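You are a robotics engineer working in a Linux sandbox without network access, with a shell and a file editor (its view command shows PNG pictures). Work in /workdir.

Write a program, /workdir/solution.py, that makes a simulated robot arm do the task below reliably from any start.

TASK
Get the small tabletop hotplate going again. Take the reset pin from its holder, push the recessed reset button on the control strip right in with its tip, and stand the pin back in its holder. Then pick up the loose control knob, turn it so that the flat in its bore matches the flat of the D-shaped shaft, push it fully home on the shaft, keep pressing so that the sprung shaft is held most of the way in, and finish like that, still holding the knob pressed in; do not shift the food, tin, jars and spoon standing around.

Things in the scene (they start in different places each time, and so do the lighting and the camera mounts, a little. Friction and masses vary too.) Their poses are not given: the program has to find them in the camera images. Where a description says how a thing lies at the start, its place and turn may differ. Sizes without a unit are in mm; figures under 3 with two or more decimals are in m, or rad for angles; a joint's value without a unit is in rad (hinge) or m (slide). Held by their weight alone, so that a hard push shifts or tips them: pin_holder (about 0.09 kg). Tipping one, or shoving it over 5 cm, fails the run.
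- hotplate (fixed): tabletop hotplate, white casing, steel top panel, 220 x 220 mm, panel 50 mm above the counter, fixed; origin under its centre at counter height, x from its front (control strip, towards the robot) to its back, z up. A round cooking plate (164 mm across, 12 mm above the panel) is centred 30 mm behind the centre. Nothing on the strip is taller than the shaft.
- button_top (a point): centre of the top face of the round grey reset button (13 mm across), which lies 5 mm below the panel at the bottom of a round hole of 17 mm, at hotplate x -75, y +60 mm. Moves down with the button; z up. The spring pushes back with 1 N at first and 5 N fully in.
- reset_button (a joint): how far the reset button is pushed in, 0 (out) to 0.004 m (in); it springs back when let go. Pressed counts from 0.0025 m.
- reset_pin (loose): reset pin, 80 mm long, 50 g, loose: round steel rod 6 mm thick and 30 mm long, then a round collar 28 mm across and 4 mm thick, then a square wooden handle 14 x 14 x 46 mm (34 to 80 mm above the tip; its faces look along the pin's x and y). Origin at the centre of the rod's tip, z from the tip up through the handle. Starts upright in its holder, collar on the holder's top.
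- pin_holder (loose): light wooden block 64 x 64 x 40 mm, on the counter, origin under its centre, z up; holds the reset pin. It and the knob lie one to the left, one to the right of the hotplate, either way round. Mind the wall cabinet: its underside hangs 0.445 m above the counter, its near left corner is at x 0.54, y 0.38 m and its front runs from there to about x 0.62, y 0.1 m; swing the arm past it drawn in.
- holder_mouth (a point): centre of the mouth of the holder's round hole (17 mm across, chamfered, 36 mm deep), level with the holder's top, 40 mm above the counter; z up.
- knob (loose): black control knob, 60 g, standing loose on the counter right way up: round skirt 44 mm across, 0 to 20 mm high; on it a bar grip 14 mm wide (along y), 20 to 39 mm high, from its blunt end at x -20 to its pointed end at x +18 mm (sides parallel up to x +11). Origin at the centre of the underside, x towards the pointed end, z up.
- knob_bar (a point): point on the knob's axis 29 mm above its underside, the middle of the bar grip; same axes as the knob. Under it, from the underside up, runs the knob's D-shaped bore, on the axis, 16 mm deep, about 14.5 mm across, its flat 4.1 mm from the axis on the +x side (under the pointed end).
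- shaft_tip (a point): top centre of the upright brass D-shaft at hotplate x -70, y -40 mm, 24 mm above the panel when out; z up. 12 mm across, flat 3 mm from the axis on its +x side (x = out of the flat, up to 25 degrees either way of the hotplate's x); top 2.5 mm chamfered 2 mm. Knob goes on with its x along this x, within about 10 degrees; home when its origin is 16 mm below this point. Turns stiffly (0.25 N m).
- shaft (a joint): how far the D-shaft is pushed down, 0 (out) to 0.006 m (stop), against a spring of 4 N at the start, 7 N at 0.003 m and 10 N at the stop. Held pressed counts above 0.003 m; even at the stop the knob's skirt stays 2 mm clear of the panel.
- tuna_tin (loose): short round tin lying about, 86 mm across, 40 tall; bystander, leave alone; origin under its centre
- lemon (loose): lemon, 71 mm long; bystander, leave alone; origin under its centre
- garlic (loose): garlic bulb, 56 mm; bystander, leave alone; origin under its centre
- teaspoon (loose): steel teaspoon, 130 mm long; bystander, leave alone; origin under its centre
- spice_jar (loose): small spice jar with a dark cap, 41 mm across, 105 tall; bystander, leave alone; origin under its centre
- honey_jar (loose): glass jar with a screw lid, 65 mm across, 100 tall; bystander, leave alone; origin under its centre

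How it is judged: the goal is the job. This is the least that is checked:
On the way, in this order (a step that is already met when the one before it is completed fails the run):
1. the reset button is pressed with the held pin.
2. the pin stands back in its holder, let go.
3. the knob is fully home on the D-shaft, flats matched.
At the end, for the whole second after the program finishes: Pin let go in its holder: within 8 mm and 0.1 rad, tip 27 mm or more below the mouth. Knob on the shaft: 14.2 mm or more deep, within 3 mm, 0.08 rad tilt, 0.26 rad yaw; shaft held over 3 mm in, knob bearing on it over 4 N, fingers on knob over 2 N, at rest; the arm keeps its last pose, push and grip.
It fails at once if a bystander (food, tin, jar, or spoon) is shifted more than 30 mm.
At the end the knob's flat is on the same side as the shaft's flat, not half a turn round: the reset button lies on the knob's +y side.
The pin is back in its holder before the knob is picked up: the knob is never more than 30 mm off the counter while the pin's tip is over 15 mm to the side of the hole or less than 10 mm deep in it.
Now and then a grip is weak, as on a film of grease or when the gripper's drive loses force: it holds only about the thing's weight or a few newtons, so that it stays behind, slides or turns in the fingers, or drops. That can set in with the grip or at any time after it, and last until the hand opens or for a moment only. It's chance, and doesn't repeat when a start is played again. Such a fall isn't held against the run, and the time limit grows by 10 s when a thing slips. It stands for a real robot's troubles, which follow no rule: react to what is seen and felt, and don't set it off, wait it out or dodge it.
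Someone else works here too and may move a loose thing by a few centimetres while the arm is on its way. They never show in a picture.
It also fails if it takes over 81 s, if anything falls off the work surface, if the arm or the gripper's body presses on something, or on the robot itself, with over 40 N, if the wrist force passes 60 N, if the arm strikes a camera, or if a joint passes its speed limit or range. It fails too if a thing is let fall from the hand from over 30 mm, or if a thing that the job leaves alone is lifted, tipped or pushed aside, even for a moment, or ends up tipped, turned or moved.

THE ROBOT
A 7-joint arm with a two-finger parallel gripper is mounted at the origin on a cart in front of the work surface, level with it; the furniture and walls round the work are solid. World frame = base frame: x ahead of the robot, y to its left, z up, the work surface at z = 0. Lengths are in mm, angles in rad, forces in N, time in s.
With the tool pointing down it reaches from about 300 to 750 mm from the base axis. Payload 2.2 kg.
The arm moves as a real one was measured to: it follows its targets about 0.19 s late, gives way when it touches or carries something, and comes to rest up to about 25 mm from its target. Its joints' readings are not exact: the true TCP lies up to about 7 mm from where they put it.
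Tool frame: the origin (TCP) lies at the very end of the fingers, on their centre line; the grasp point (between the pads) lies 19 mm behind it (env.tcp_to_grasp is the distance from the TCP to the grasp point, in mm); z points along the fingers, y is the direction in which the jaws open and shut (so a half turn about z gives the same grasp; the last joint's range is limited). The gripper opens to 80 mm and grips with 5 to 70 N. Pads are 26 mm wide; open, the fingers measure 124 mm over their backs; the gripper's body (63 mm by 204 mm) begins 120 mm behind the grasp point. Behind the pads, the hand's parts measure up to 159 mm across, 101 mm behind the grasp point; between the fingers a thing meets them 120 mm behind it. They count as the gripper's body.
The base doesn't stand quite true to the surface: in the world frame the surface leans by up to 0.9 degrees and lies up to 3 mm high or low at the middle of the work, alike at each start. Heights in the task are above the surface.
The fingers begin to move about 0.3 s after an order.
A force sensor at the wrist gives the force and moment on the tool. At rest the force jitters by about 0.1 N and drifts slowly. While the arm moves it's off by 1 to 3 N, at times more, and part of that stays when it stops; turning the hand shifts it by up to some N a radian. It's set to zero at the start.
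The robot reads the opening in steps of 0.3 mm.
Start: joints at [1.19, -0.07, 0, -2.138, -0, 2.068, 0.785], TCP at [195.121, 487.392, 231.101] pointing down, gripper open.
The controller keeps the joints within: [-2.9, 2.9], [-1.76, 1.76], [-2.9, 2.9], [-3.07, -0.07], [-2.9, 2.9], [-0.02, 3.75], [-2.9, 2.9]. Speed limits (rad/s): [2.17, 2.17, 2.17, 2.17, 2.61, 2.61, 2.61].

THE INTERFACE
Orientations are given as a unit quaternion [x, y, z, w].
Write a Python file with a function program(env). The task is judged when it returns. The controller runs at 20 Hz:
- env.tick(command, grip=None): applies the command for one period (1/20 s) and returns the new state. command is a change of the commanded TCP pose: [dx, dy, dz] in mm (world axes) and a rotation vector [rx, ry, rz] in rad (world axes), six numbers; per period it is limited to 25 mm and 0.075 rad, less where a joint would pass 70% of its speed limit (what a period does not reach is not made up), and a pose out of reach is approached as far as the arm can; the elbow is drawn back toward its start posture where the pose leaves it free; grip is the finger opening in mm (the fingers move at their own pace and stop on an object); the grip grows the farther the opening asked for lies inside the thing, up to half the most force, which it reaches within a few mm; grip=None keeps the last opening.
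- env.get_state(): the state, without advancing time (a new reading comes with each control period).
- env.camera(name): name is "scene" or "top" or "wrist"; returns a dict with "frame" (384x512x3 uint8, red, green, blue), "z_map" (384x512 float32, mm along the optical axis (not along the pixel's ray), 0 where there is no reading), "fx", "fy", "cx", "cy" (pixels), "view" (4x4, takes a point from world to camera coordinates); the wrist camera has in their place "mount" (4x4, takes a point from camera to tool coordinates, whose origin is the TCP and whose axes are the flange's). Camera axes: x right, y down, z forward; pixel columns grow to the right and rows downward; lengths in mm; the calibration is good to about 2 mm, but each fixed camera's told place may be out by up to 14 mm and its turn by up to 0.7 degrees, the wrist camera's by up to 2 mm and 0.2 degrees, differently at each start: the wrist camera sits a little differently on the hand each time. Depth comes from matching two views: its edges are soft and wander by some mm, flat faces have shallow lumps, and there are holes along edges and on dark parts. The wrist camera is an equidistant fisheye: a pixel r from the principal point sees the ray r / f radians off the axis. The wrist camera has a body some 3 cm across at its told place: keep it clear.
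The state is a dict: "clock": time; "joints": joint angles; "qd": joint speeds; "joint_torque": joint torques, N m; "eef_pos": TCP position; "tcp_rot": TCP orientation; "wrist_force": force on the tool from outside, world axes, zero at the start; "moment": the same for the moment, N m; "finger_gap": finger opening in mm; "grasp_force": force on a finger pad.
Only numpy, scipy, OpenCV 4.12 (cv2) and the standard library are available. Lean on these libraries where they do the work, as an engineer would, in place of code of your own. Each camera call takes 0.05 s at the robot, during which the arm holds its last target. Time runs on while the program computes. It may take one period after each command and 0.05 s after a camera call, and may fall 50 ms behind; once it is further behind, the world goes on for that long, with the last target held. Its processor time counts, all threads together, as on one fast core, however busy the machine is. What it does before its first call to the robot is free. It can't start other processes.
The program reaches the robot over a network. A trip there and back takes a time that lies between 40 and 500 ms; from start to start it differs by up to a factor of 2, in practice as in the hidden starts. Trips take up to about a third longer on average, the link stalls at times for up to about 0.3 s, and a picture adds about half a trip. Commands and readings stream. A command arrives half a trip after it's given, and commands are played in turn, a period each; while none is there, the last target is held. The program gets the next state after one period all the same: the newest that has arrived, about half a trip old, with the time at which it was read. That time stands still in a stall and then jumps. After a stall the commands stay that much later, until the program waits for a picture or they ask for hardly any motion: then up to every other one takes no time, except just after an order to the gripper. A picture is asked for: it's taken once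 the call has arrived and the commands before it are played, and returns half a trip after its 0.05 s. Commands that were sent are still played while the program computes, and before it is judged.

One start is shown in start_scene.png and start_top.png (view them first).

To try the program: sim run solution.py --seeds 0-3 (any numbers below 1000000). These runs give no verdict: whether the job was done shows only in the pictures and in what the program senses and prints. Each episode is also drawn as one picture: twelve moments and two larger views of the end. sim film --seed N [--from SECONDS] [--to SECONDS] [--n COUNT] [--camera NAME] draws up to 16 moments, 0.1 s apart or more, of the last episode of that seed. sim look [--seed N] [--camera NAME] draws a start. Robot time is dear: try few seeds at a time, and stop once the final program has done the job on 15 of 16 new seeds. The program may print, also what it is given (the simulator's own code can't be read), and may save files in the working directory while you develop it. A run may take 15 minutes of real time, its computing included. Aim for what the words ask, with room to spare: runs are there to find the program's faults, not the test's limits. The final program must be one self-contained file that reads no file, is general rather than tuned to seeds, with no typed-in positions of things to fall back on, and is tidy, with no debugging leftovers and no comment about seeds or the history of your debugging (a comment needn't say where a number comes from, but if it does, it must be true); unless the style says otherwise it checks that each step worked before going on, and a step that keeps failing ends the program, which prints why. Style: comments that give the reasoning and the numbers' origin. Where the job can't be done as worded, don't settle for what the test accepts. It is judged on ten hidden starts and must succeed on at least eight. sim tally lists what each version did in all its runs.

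View /workdir/start_scene.png

View /workdir/start_top.png

```bash
cd /workdir; ls -la; sim --help; sim run --help; sim look --help; sim film --help; nproc; python3 -c "import scipy, numpy; print(scipy.__version__, numpy.__version__)"; python3 -c "import matplotlib"
```

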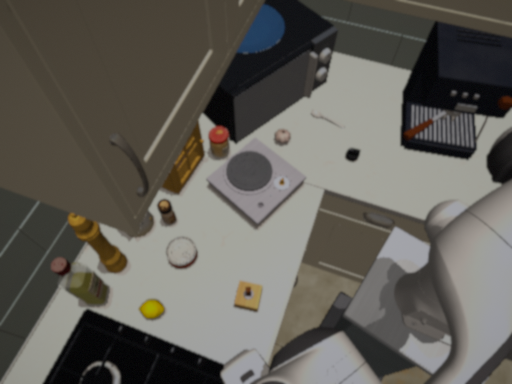

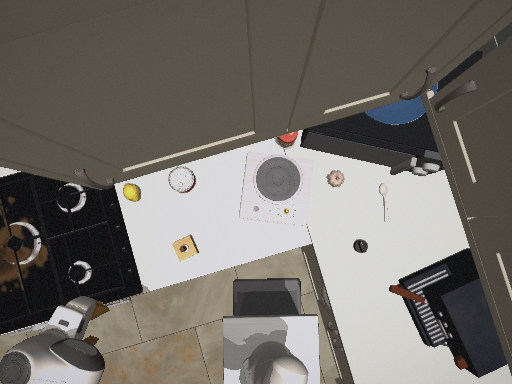

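```text
total 512
drwxr-xr-x  3 agent agent   4096 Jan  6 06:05 .
drwxr-xr-x 23 root  root    4096 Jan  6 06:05 ..
drwxr-xr-x  2 agent agent   4096 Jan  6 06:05 pics
-rw-r--r--  1 agent agent 222895 Jan  1  1970 start_scene.png
-rw-r--r--  1 agent agent 284652 Jan  1  1970 start_top.png
usage: sim [-h] {run,look,film,tally} ...

positional arguments:
  {run,look,film,tally}

options:
  -h, --help            show this help message and exit
usage: sim run [-h] [--seeds SEEDS] [--film] program

positional arguments:
  program

options:
  -h, --help     show this help message and exit
  --seeds SEEDS
  --film
usage: sim look [-h] [--seed SEED] [--camera CAMERA]

options:
  -h, --help       show this help message and exit
  --seed SEED
  --camera CAMERA
usage: sim film [-h] [--seed SEED] [--from START] [--to STOP] [--n N]
                [--camera CAMERA]

options:
  -h, --help       show this help message and exit
  --seed SEED
  --from START
  --to STOP
  --n N
  --camera CAMERA
4
1.16.1 2.3.5
Traceback (most recent call last):
  File "<string>", line 1, in <module>
    import matplotlib
ModuleNotFoundError: No module named 'matplotlib'
```

```bash
cd /workdir; for s in 1 2 3; do sim look --seed $s --camera top; done; sim look --seed 1 --camera wrist; ls pics
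cat > cap.py <<'E'
import numpy as np, pickle, time
def program(env):
    s=env.get_state(); print(s, env.tcp_to_grasp, dir(env))
    d={'s':s}
    for n in ('top','scene','wrist'):
        d[n]=env.camera(n); print(n,{k:v for k,v in d[n].items() if k not in('frame','z_map')}, env.get_state()['clock'])
    pickle.dump(d,open('/workdir/cap_%d.pkl'%int(time.time()*1000%1e8),'wb'))
E
sim run cap.py --seeds 0-1; ls
```

```text
picture: /workdir/pics/look_1.png
picture: /workdir/pics/look_2.png
picture: /workdir/pics/look_3.png
picture: /workdir/pics/look_4.png
look_1.png
look_2.png
look_3.png
look_4.png
seed 0: ran (1.78 s)
  peaks (forces smoothed over 0.04 s; joint_speed as a share of its limit): {'wrist_N': 0.04, 'joint_speed': 0.0}
  printed:
    {'clock': 0.0, 'joints': array([ 1.18998125e+00, -6.14998767e-02, -4.04311187e-05, -2.14191269e+00,
           -4.03350813e-07,  2.06754551e+00,  7.85035335e-01]), 'qd': array([-0.00142431, -0.001316  , -0.00138603, -0.00038816,  0.00056351,
            0.00208529,  0.00040422]), 'joint_torque': array([ 1.92633705e-01, -2.96475431e+01,  1.52629481e-01,  2.40023600e+01,
            5.52844176e-01,  2.76763394e+00, -1.77577421e-02]), 'eef_pos': array([194.16483069, 484.92161322, 224.75204214]), 'tcp_rot': array([ 0.82815777,  0.56045814, -0.00532862,  0.00360515]), 'wrist_force': array([0., 0., 0.]), 'moment': array([-0.00408023, -0.00263925, -0.00613732]), 'grasp_force': 0.0, 'finger_gap': 80.46000000000001} 18.9 ['PlanningError', '__class__', '__delattr__', '__dict__', '__dir__', '__doc__', '__eq__', '__format__', '__ge__', '__getattribute__', '__getstate__', '__gt__', '__hash__', '__init__', '__init_subclass__', '__le__', '__lt__', '__module__', '__ne__', '__new__', '__reduce__', '__reduce_ex__', '__repr__', '__setattr__', '__sizeof__', '__str__', '__subclasshook__', '__weakref__', 'camera', 'get_state', 'tcp_to_grasp', 'tick']
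    top {'fx': 410.7422067658496, 'fy': 410.7422067658496, 'cx': 259.5065309913203, 'cy': 200.58071908133567, 'view': array([[-3.02603781e-03, -9.99991340e-01,  2.85696386e-03,
             3.07813564e+01],
           [-9.95796684e-01,  2.75178737e-03, -9.15499411e-02,
             5.64773454e+02],
           [ 9.15412865e-02, -3.12198872e-03, -9.95796388e-01,
             1.34059805e+03],
           [ 0.00000000e+00,  0.00000000e+00,  0.00000000e+00,
             1.00000000e+00]])} 0.125
    scene {'fx': 398.58858469295285, 'fy': 398.58858469295285, 'cx': 249.62420201558444, 'cy': 187.97199554368208, 'view': array([[-8.71284655e-01, -4.90493678e-01, -1.67033229e-02,
             4.51944171e+02],
           [-4.18391388e-01,  7.60135763e-01, -4.97134055e-01,
             2.53470885e+02],
           [ 2.56537904e-01, -4.26156747e-01, -8.67512957e-01,
             1.08876814e+03],
           [ 0.00000000e+00,  0.00000000e+00,  0.00000000e+00,
             1.00000000e+00]])} 0.2667
    wrist {'fx': 325.80277737635856, 'fy': 325.80277737635856, 'cx': 253.23578028640537, 'cy': 186.85987505640725, 'mount': array([[ 8.46090239e-05, -9.73742774e-01, -2.27651054e-01,
             6.59690247e+01],
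           [ 9.99999846e-01,  2.07451941e-04, -5.15683175e-04,
            -2.70777127e+00],
           [ 5.49369418e-04, -2.27650975e-01,  9.73742642e-01,
            -1.84621293e+02],
           [ 0.00000000e+00,  0.00000000e+00,  0.00000000e+00,
             1.00000000e+00]])} 0.45
seed 1: ran (1.79 s)
  peaks (forces smoothed over 0.04 s; joint_speed as a share of its limit): {'wrist_N': 0.04, 'joint_speed': 0.0}
  printed:
    {'clock': 0.0, 'joints': array([ 1.19000394e+00, -6.14790852e-02, -7.20700987e-05, -2.14193527e+00,
            6.00543628e-06,  2.06760552e+00,  7.84990493e-01]), 'qd': array([-0.00121802, -0.00079212,  0.00130531,  0.00083219,  0.00074059,
            0.00101453,  0.00080836]), 'joint_torque': array([ 1.93441572e-01, -2.96415318e+01,  1.55519331e-01,  2.40095158e+01,
            5.58198963e-01,  2.76994270e+00, -1.78518628e-02]), 'eef_pos': array([194.17011891, 484.92690078, 224.73584593]), 'tcp_rot': array([ 0.8281486 ,  0.56047178, -0.00532395,  0.00359721]), 'wrist_force': array([0., 0., 0.]), 'moment': array([ 0.00605637, -0.01385669,  0.00409964]), 'grasp_force': 0.0, 'finger_gap': 80.46000000000001} 18.9 ['PlanningError', '__class__', '__delattr__', '__dict__', '__dir__', '__doc__', '__eq__', '__format__', '__ge__', '__getattribute__', '__getstate__', '__gt__', '__hash__', '__init__', '__init_subclass__', '__le__', '__lt__', '__module__', '__ne__', '__new__', '__reduce__', '__reduce_ex__', '__repr__', '__setattr__', '__sizeof__', '__str__', '__subclasshook__', '__weakref__', 'camera', 'get_state', 'tcp_to_grasp', 'tick']
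    top {'fx': 410.7422067658496, 'fy': 410.7422067658496, 'cx': 259.5065309913203, 'cy': 200.58071908133567, 'view': array([[-1.90018983e-02, -9.99817777e-01,  1.82754357e-03,
             3.13683354e+01],
           [-9.97523331e-01,  1.88344204e-02, -6.77677562e-02,
             5.21403773e+02],
           [ 6.77209867e-02, -3.11073335e-03, -9.97699449e-01,
             1.34350671e+03],
           [ 0.00000000e+00,  0.00000000e+00,  0.00000000e+00,
             1.00000000e+00]])} 0.125
    scene {'fx': 398.58858469295285, 'fy': 398.58858469295285, 'cx': 249.62420201558444, 'cy': 187.97199554368208, 'view': array([[-8.33240957e-01, -5.52800443e-01, -1.10080604e-02,
             4.95912502e+02],
           [-4.73438854e-01,  7.23619487e-01, -5.02225536e-01,
             2.80959691e+02],
           [ 2.85596146e-01, -4.13263243e-01, -8.64666603e-01,
             1.07163928e+03],
           [ 0.00000000e+00,  0.00000000e+00,  0.00000000e+00,
             1.00000000e+00]])} 0.2917
    wrist {'fx': 325.80277737635856, 'fy': 325.80277737635856, 'cx': 253.23578028640537, 'cy': 186.85987505640725, 'mount': array([[ 8.46090239e-05, -9.73742774e-01, -2.27651054e-01,
             6.59691635e+01],
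           [ 9.99999846e-01,  2.07451941e-04, -5.15683175e-04,
            -2.70909453e+00],
           [ 5.49369418e-04, -2.27650975e-01,  9.73742642e-01,
            -1.84621110e+02],
           [ 0.00000000e+00,  0.00000000e+00,  0.00000000e+00,
             1.00000000e+00]])} 0.45
2 run
cap.py
cap_15611646.pkl
cap_15613829.pkl
pics
start_scene.png
start_top.png
```

```bash
cd /workdir; python3 -c "
import cv2,numpy as np
I=[cv2.imread('pics/look_%d.png'%i) for i in (1,2,3,4)]
print([i.shape for i in I])
I=[cv2.resize(i,(768,576),interpolation=cv2.INTER_CUBIC) for i in I]
cv2.imwrite('m.png',np.vstack([np.hstack(I[:2]),np.hstack(I[2:])]))"; ls pics
```

View /workdir/m.png

```text
[(384, 512, 3), (384, 512, 3), (384, 512, 3), (384, 512, 3)]
look_1.png
look_2.png
look_3.png
look_4.png
```

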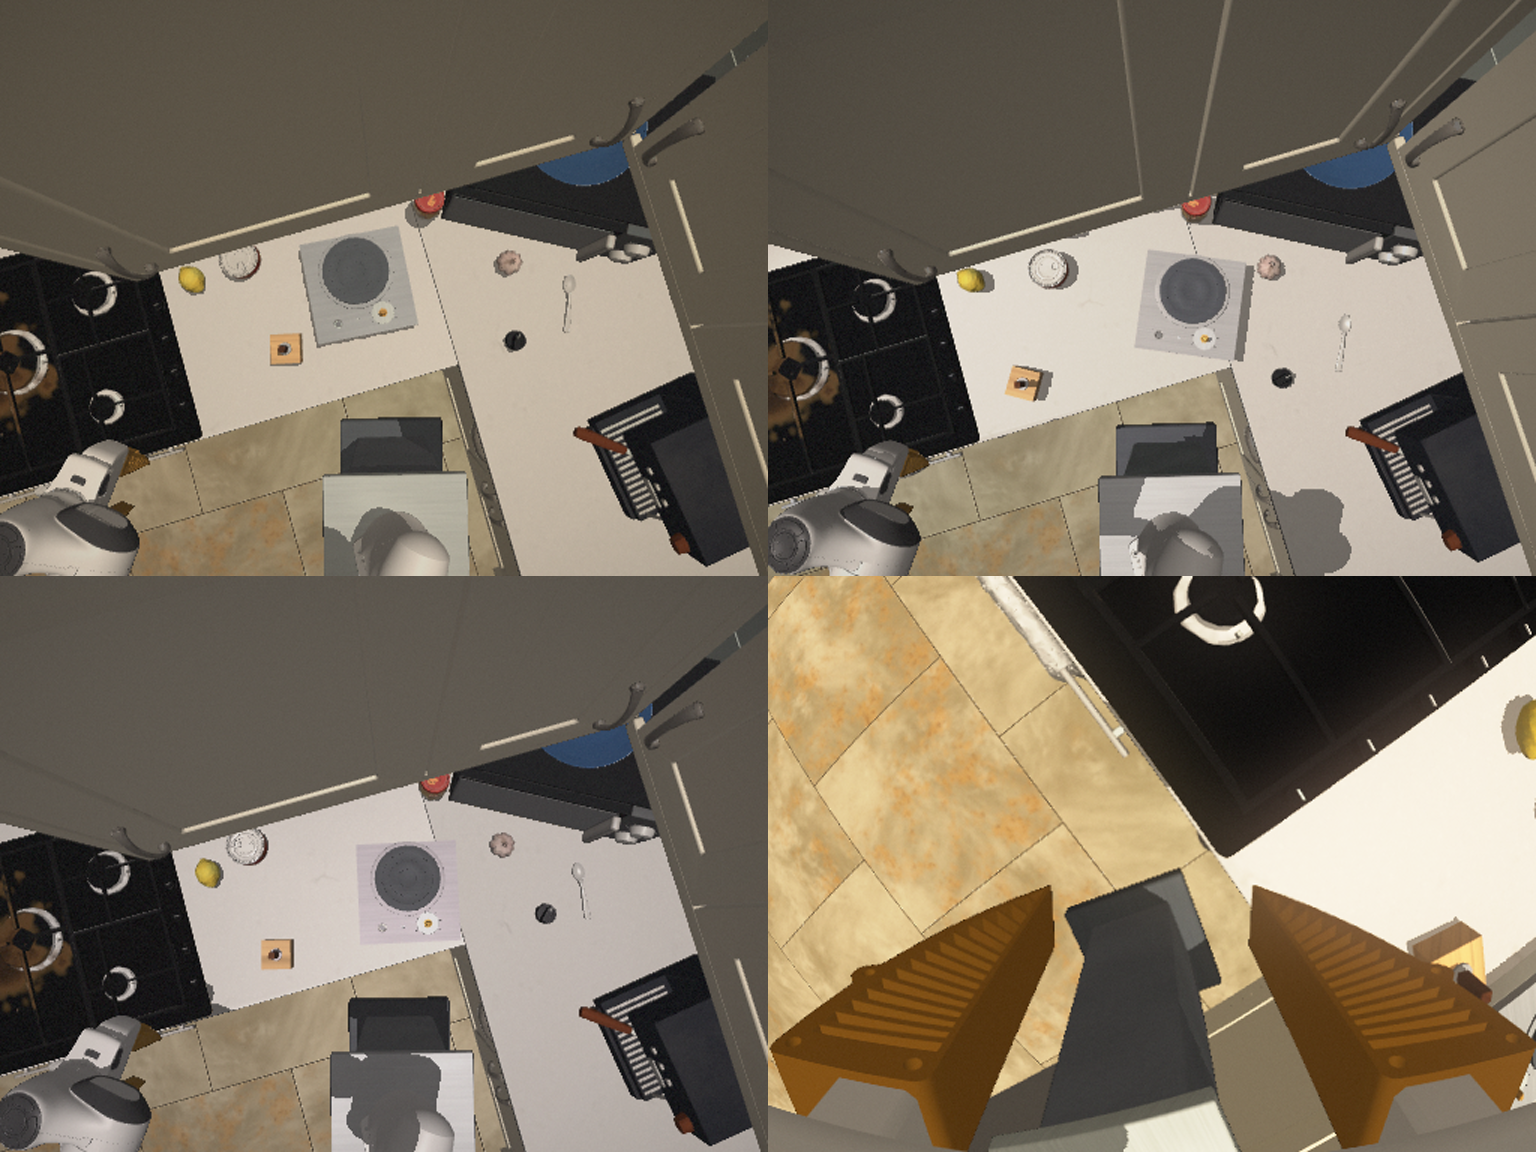

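```bash
cd /workdir; cat > v.py <<'E'
import pickle,glob,numpy as np,cv2
from scipy.spatial.transform import Rotation as Rot
def cloud(c):
    v,u=np.mgrid[:384,:512]; z=c['z_map']
    P=np.stack([(u-c['cx'])/c['fx']*z,(v-c['cy'])/c['fy']*z,z],-1)
    T=np.linalg.inv(c['view']); return P@T[:3,:3].T+T[:3,3]
if __name__=='__main__':
  rows=[]
  for f in sorted(glob.glob('cap_*.pkl')):
    d=pickle.load(open(f,'rb'))
    c=d['top'];W=cloud(c); print(np.linalg.inv(c['view'])[:3,3],np.linalg.inv(d['scene']['view'])[:3,3])
    h=cv2.applyColorMap(np.clip((W[...,2]+20)*2.2,0,255).astype('u1'),cv2.COLORMAP_TURBO); h[c['z_map']==0]=0
    s=np.s_[110:310,100:420]
    rows.append(np.hstack([cv2.resize(i[s],None,fx=3,fy=3,interpolation=0) for i in (c['frame'][...,::-1],h)]))
    for p in [(185,248),(360,246),(277,180),(286,211),(256,209),(200,200),(350,300)]: print(p,W[p[1],p[0]].round())
  cv2.imwrite('m.png',np.vstack(rows))
E
python3 v.py
```

View /workdir/m.png

```text
[ 429.72488617   25.72157265 1375.69293834] [ 240.17579309  513.70186862 1073.1748652 ]
(185, 248) [370. 272.   0.]
(360, 246) [ 365. -312.   -5.]
(277, 180) [592. -39.  -4.]
(286, 211) [487. -67.  -8.]
(256, 209) [492.  33.  60.]
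(200, 200) [529. 221.   4.]
(350, 300) [ 187. -273.   -6.]
[ 439.77260757   33.41228538 1386.57973458] [ 220.51176042  492.98936102 1078.07844355]
(185, 248) [408. 278.   5.]
(360, 246) [ 413. -305.   11.]
(277, 180) [633. -29.  29.]
(286, 211) [528. -57.  57.]
(256, 209) [534.  41.  71.]
(200, 200) [569. 229.  10.]
(350, 300) [ 236. -269.    6.]
```

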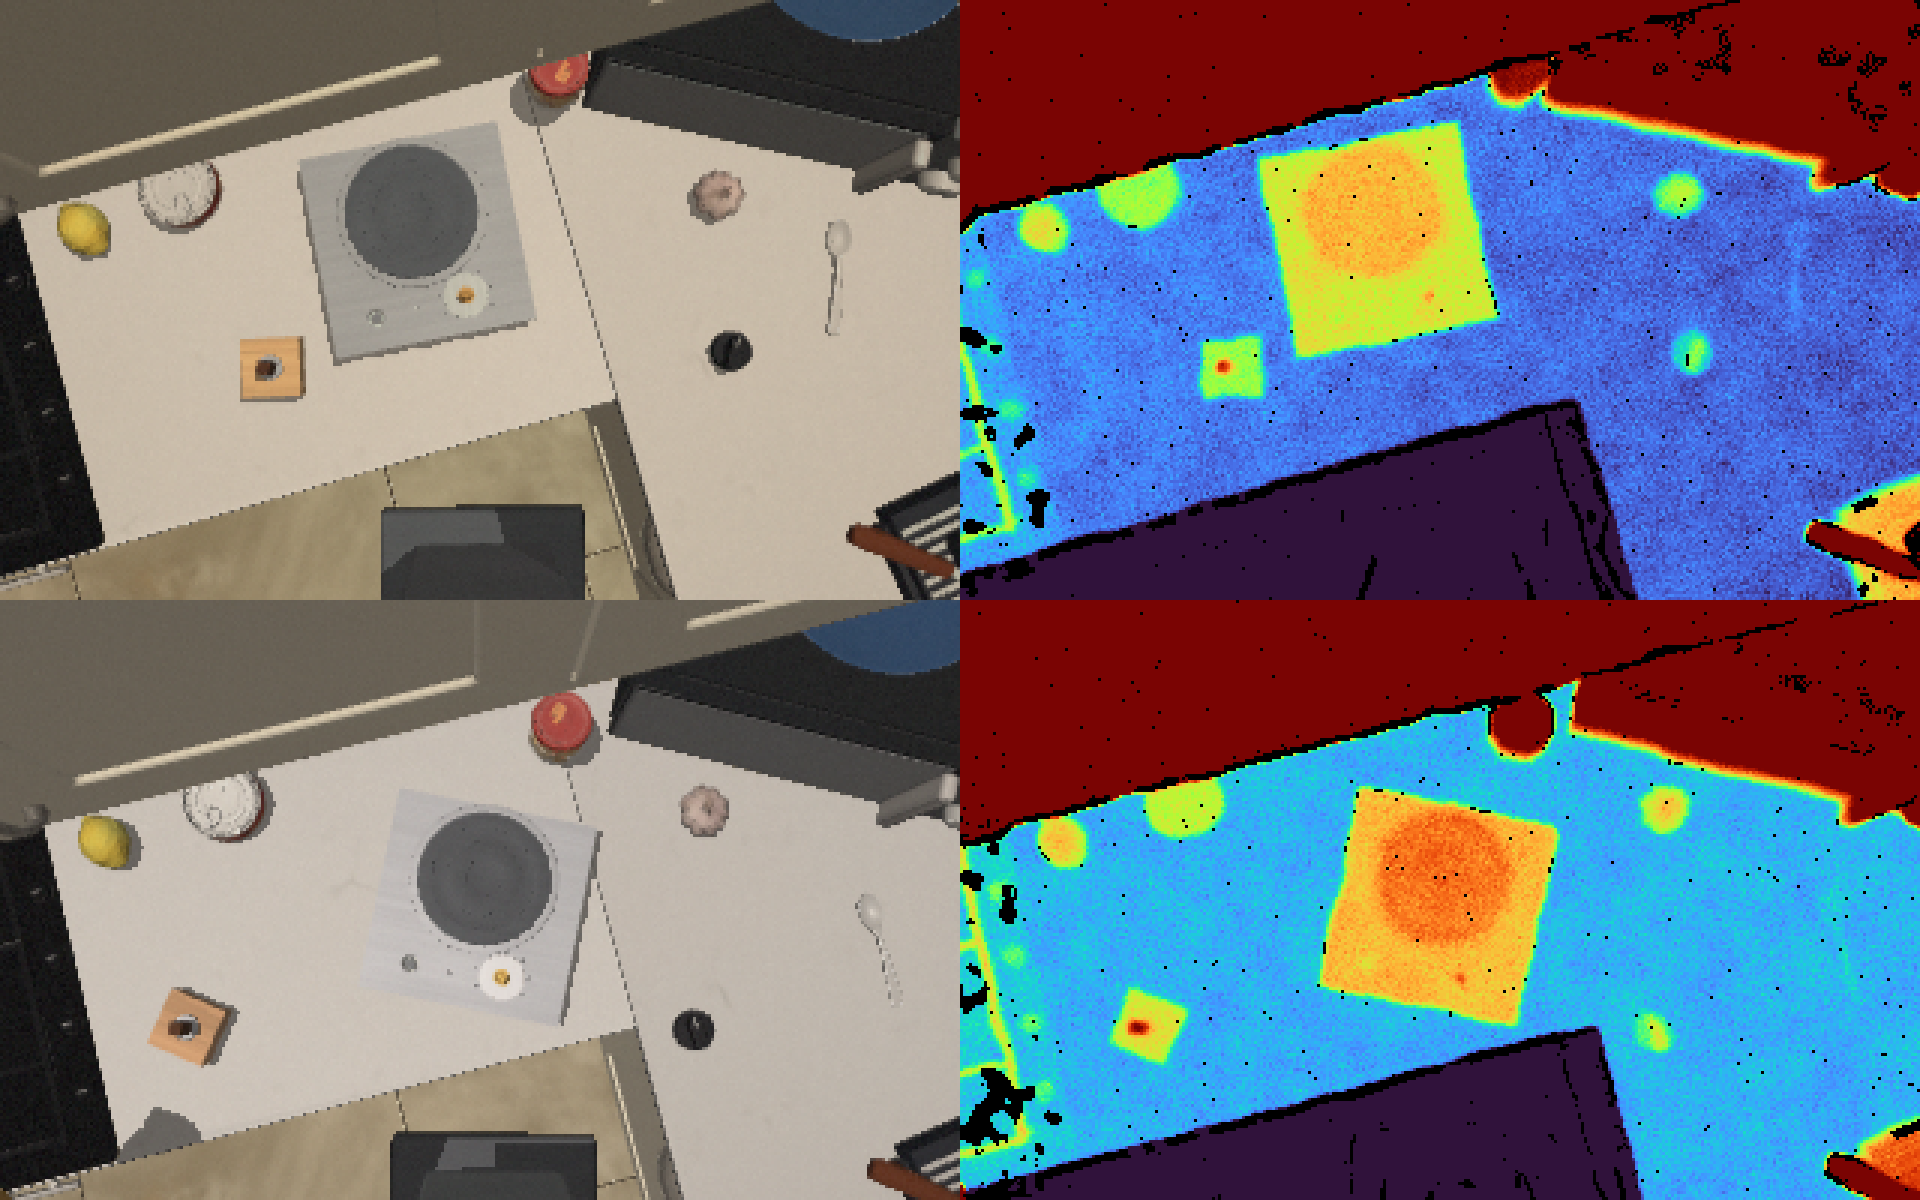

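```bash
cd /workdir; mkdir -p data; cat > base.py <<'E'
import numpy as np, cv2, pickle, time
from scipy.spatial.transform import Rotation as Rot
def down(yaw): return Rot.from_euler('z',yaw)*Rot.from_euler('x',np.pi)
def survey(c):
    v,u=np.mgrid[:384,:512]; z=c['z_map']
    P=np.stack([(u-c['cx'])/c['fx']*z,(v-c['cy'])/c['fy']*z,z],-1)
    T=np.linalg.inv(c['view']); W=P@T[:3,:3].T+T[:3,3]
    r=np.hypot(W[...,0],W[...,1])
    ok=(z>0)&(r>250)&(r<850)&(W[...,0]>100)
    p=W[ok&(abs(W[...,2])<35)][::5]; A=np.c_[p[:,:2],np.ones(len(p))]; k=np.array([0,0,np.median(p[:,2])])
    for tol in (15,8,5):
        m=abs(A@k-p[:,2])<tol; k=np.linalg.lstsq(A[m],p[m,2],rcond=None)[0]
    H=W[...,2]-W[...,:2]@k[:2]-k[2]
    m=(ok&(H>14)&(H<95)).astype('u1'); m=cv2.morphologyEx(m,cv2.MORPH_OPEN,np.ones((3,3)))
    n,L=cv2.connectedComponents(m); hsv=cv2.cvtColor(c['frame'],cv2.COLOR_RGB2HSV); out={}
    for i in range(1,n):
        s=L==i
        if s.sum()<40: continue
        (x,y),(a,b),ang=cv2.minAreaRect(W[s][:,:2].astype('f4')); h=np.median(H[s]); col=np.median(hsv[s],0)
        print(np.round([x,y,a,b,ang,h]),col)
        if 200<min(a,b) and max(a,b)<260 and 45<h<65: out['plate']=(np.array([x,y]),np.radians((ang+45)%90-45))
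        elif 55<min(a,b) and max(a,b)<85 and H[s].max()>58 and 30<h<48 and col[1]>60: out['holder']=(np.array([x,y]),np.radians((ang+45)%90-45))
        elif 30<min(a,b) and max(a,b)<58 and col[2]<70 and h<40: out['knob']=(np.array([x,y]),0)
    return out
class Arm:
    def __init__(s,env):
        s.env=env; s.s=env.get_state(); s.p=s.s['eef_pos'].copy(); s.R=Rot.from_quat(s.s['tcp_rot']); s.log=[]; s.pics=[]
    def tick(s,p=None,R=None,grip=None):
        p=s.p if p is None else p; R=s.R if R is None else R
        s.s=s.env.tick(np.r_[p-s.p,(R*s.R.inv()).as_rotvec()],grip); s.p=np.array(p,float); s.R=R
        s.log.append(dict(s.s,cp=s.p,cq=R.as_quat()))
    def move(s,p,R,T,grip=None):
        p0,R0=s.p.copy(),s.R; w=(R*R0.inv()).as_rotvec(); n=int(T*20)
        for i in range(1,n+1):
            t=i/n; a=t*t*(3-2*t); s.tick(p0+a*(np.array(p)-p0),Rot.from_rotvec(a*w)*R0,grip)
    def wait(s,T,grip=None):
        for i in range(int(T*20)): s.tick(grip=grip)
    def fix(s,p,R,n=2):
        for i in range(n):
            s.wait(.6); e=np.array(p)-s.s['eef_pos']; eR=R*Rot.from_quat(s.s['tcp_rot']).inv()
            print('  err',e.round(1),np.degrees(eR.as_rotvec()).round(2))
            s.move(s.p+e,eR*s.R,.2)
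        s.wait(.6); print('  fin',(np.array(p)-s.s['eef_pos']).round(1),np.degrees((R*Rot.from_quat(s.s['tcp_rot']).inv()).as_rotvec()).round(2))
    def pic(s,tag,n='wrist'):
        c=s.env.camera(n); s.s=s.env.get_state(); s.pics.append(dict(c,tag=tag,s=s.s)); return c
    def dump(s):
        f='/workdir/data/r_%d.pkl'%int(time.time()*1000%1e9); pickle.dump(dict(log=s.log,pics=s.pics),open(f,'wb')); print(f)
E
cat > e1.py <<'E'
def program(env):
    a=Arm(env); o=survey(a.pic('top','top')); print(o)
    h,hy=o['holder']; az=np.arctan2(h[1],h[0]); y=hy+np.round((az-hy)/(np.pi/2))*np.pi/2
    R=down(y)
    for z,T in ((160,1.5),(100,.6)):
        p=np.r_[h,z]; a.move(p,R,T); a.fix(p,R); a.pic('holder%d'%z)
    a.move(a.p+[0,0,70],R,.6)
    c,cy=o['plate']; R=down(cy); M=Rot.from_euler('z',cy).as_matrix()[:2,:2]
    for nm,q,z,T in (('btn',(-75,60),160,1.6),('btn',(-75,60),110,.6),('sh',(-70,-40),150,.8),('sh',(-70,-40),90,.6)):
        p=np.r_[c+M@q,z]; a.move(p,R,T); a.fix(p,R); a.pic(nm+str(z))
    for ax in (0,1,2):
        for sg in (1,-1):
            for i in range(8):
                a.tick(a.p+np.eye(3)[ax]*sg*1.); a.wait(.2)
            a.wait(.3); a.pic('step%d%d'%(ax,sg))
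    a.move(a.p+[0,0,70],R,.6)
    k=o['knob'][0]; R=down(np.arctan2(k[1],k[0]))
    for z,T in ((140,1.6),(60,.8)):
        p=np.r_[k,z]; a.move(p,R,T); a.fix(p,R); a.pic('knob%d'%z)
    a.dump()
E
cat base.py e1.py > x.py; sim run x.py --seeds 0
```

```text
seed 0: ran (44.93 s)
  peaks (forces smoothed over 0.04 s; joint_speed as a share of its limit): {'wrist_N': 1.3, 'joint_speed': 0.31}
  printed:
    [ 673. -286.  322.   29.   70.   60.] [15. 14. 73.]
    [701. -36.  32.   6.  48.  62.] [ 16.   85.5 121. ]
    [691. -69.   5.  32.  12.  62.] [ 15.  99. 102.]
    [634. 310.  55.  86.  15.  33.] [ 17.  24. 202.]
    [529.  31. 232. 232.  78.  51.] [ 11.   9. 184.]
    [ 634. -221.   51.   53.    3.   37.] [ 10.   48.5 159. ]
    [599. 445.  56.  50.  11.  40.] [ 23. 162. 174.]
    [547. 641.  12.  46.  51.  28.] [38. 22. 26.]
    [499. 650.  46.  20.  12.  36.] [90. 27. 25.]
    [471. 538.  69.  37.  19.  35.] [60. 25. 28.]
    [471. 601.  12.  42.  16.  30.] [21.5 20.  30. ]
    [462. 646.  19.  51.  10.  30.] [24.5 22.  29. ]
    [414. 708.  53. 105.  67.  39.] [45.  22.  28.5]
    [398. 350.  70.  68.  66.  38.] [ 14. 113. 189.]
    [327. 666. 134. 162.  50.  33.] [60.  24.5 26. ]
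    [393. 512.  39.  21.  18.  30.] [60.  27.  26.5]
    [ 388. -205.   34.   39.   88.   23.] [120.   15.5  44. ]
    [356. 501.  30.  24.   6.  31.] [60. 20. 27.]
    [ 347. -610.    8.   94.   22.   51.] [105.  35.  29.]
    [ 271. -494.   59.  169.   25.   68.] [111.  22.  49.]
    [283. 482.  18.  29.  60.  33.] [105.  24.  25.]
    [260. 553.  11.  53.  11.  31.] [75.  23.5 31. ]
    [245. 797.  33.  23.  11.  38.] [55. 33. 22.]
    [213. 757.  31. 104.   7.  32.] [51.5 23.5 26.5]
    [ 164. -475.  155.   55.   26.   65.] [105.  20.  52.]
    {'plate': (array([529.17437744,  31.09729004]), np.float64(-0.2133467670326293)), 'holder': (array([397.63357544, 349.93276978]), np.float64(-0.4170736635756744)), 'knob': (array([ 387.92544556, -205.37548828]), 0)}
      err [5.5 5.7 1.1] [ 0.51 -0.39  0.56]
      err [-0.1  1.  -0.5] [0.12 0.12 0.03]
      fin [-0.4  0.5 -0. ] [ 0.12  0.1  -0.05]
      err [0.6 4.3 1.8] [ 0.96 -0.25 -0.  ]
      err [-0.9 -0.4  0.7] [0.14 0.05 0.2 ]
      fin [-0.7 -0.7  0.8] [ 0.05 -0.03  0.22]
      err [ 1.  -2.7  2.7] [ 0.09 -1.18 -0.65]
      err [-0.4 -0.4  0.5] [-0.07 -0.08  0.06]
      fin [-0.1  0.2  0.2] [0.08 0.02 0.05]
      err [5.2 0.7 1.3] [ 0.73 -0.71 -0.24]
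      err [0.1 2.  0. ] [0.53 0.14 0.06]
      fin [ 0.6 -0.2  0. ] [0.08 0.04 0.53]
      err [-4.1 -4.1  3.7] [-0.29  0.13  0.98]
      err [-1.2 -1.   0.6] [-0.09  0.04 -0.04]
      fin [-0.   0.4  0.3] [ 0.11 -0.01 -0.07]
      err [ 6.2 -0.1  1.6] [ 0.56 -0.81 -0.41]
      err [1.4 1.  0.2] [0.31 0.05 0.16]
      fin [ 0.7 -0.4 -0.3] [0.06 0.13 0.44]
      err [ 2.9 -6.4 -1.7] [-0.52 -0.59  0.78]
      err [1.  0.8 0. ] [ 0.24 -0.07 -0.11]
      fin [ 1.6  2.1 -0. ] [ 0.61 -0.26 -0.28]
      err [ 6.1 -3.5  0.3] [ 0.31 -1.01  0.03]
      err [ 1.9 -1.3 -1. ] [0.03 0.11 0.27]
      fin [ 1.3 -0.9 -0.4] [ 0.02  0.08 -0.  ]
    /workdir/data/r_215798441.pkl
seed 0 drawn, picture: /workdir/pics/film_3_0.png
1 run
```

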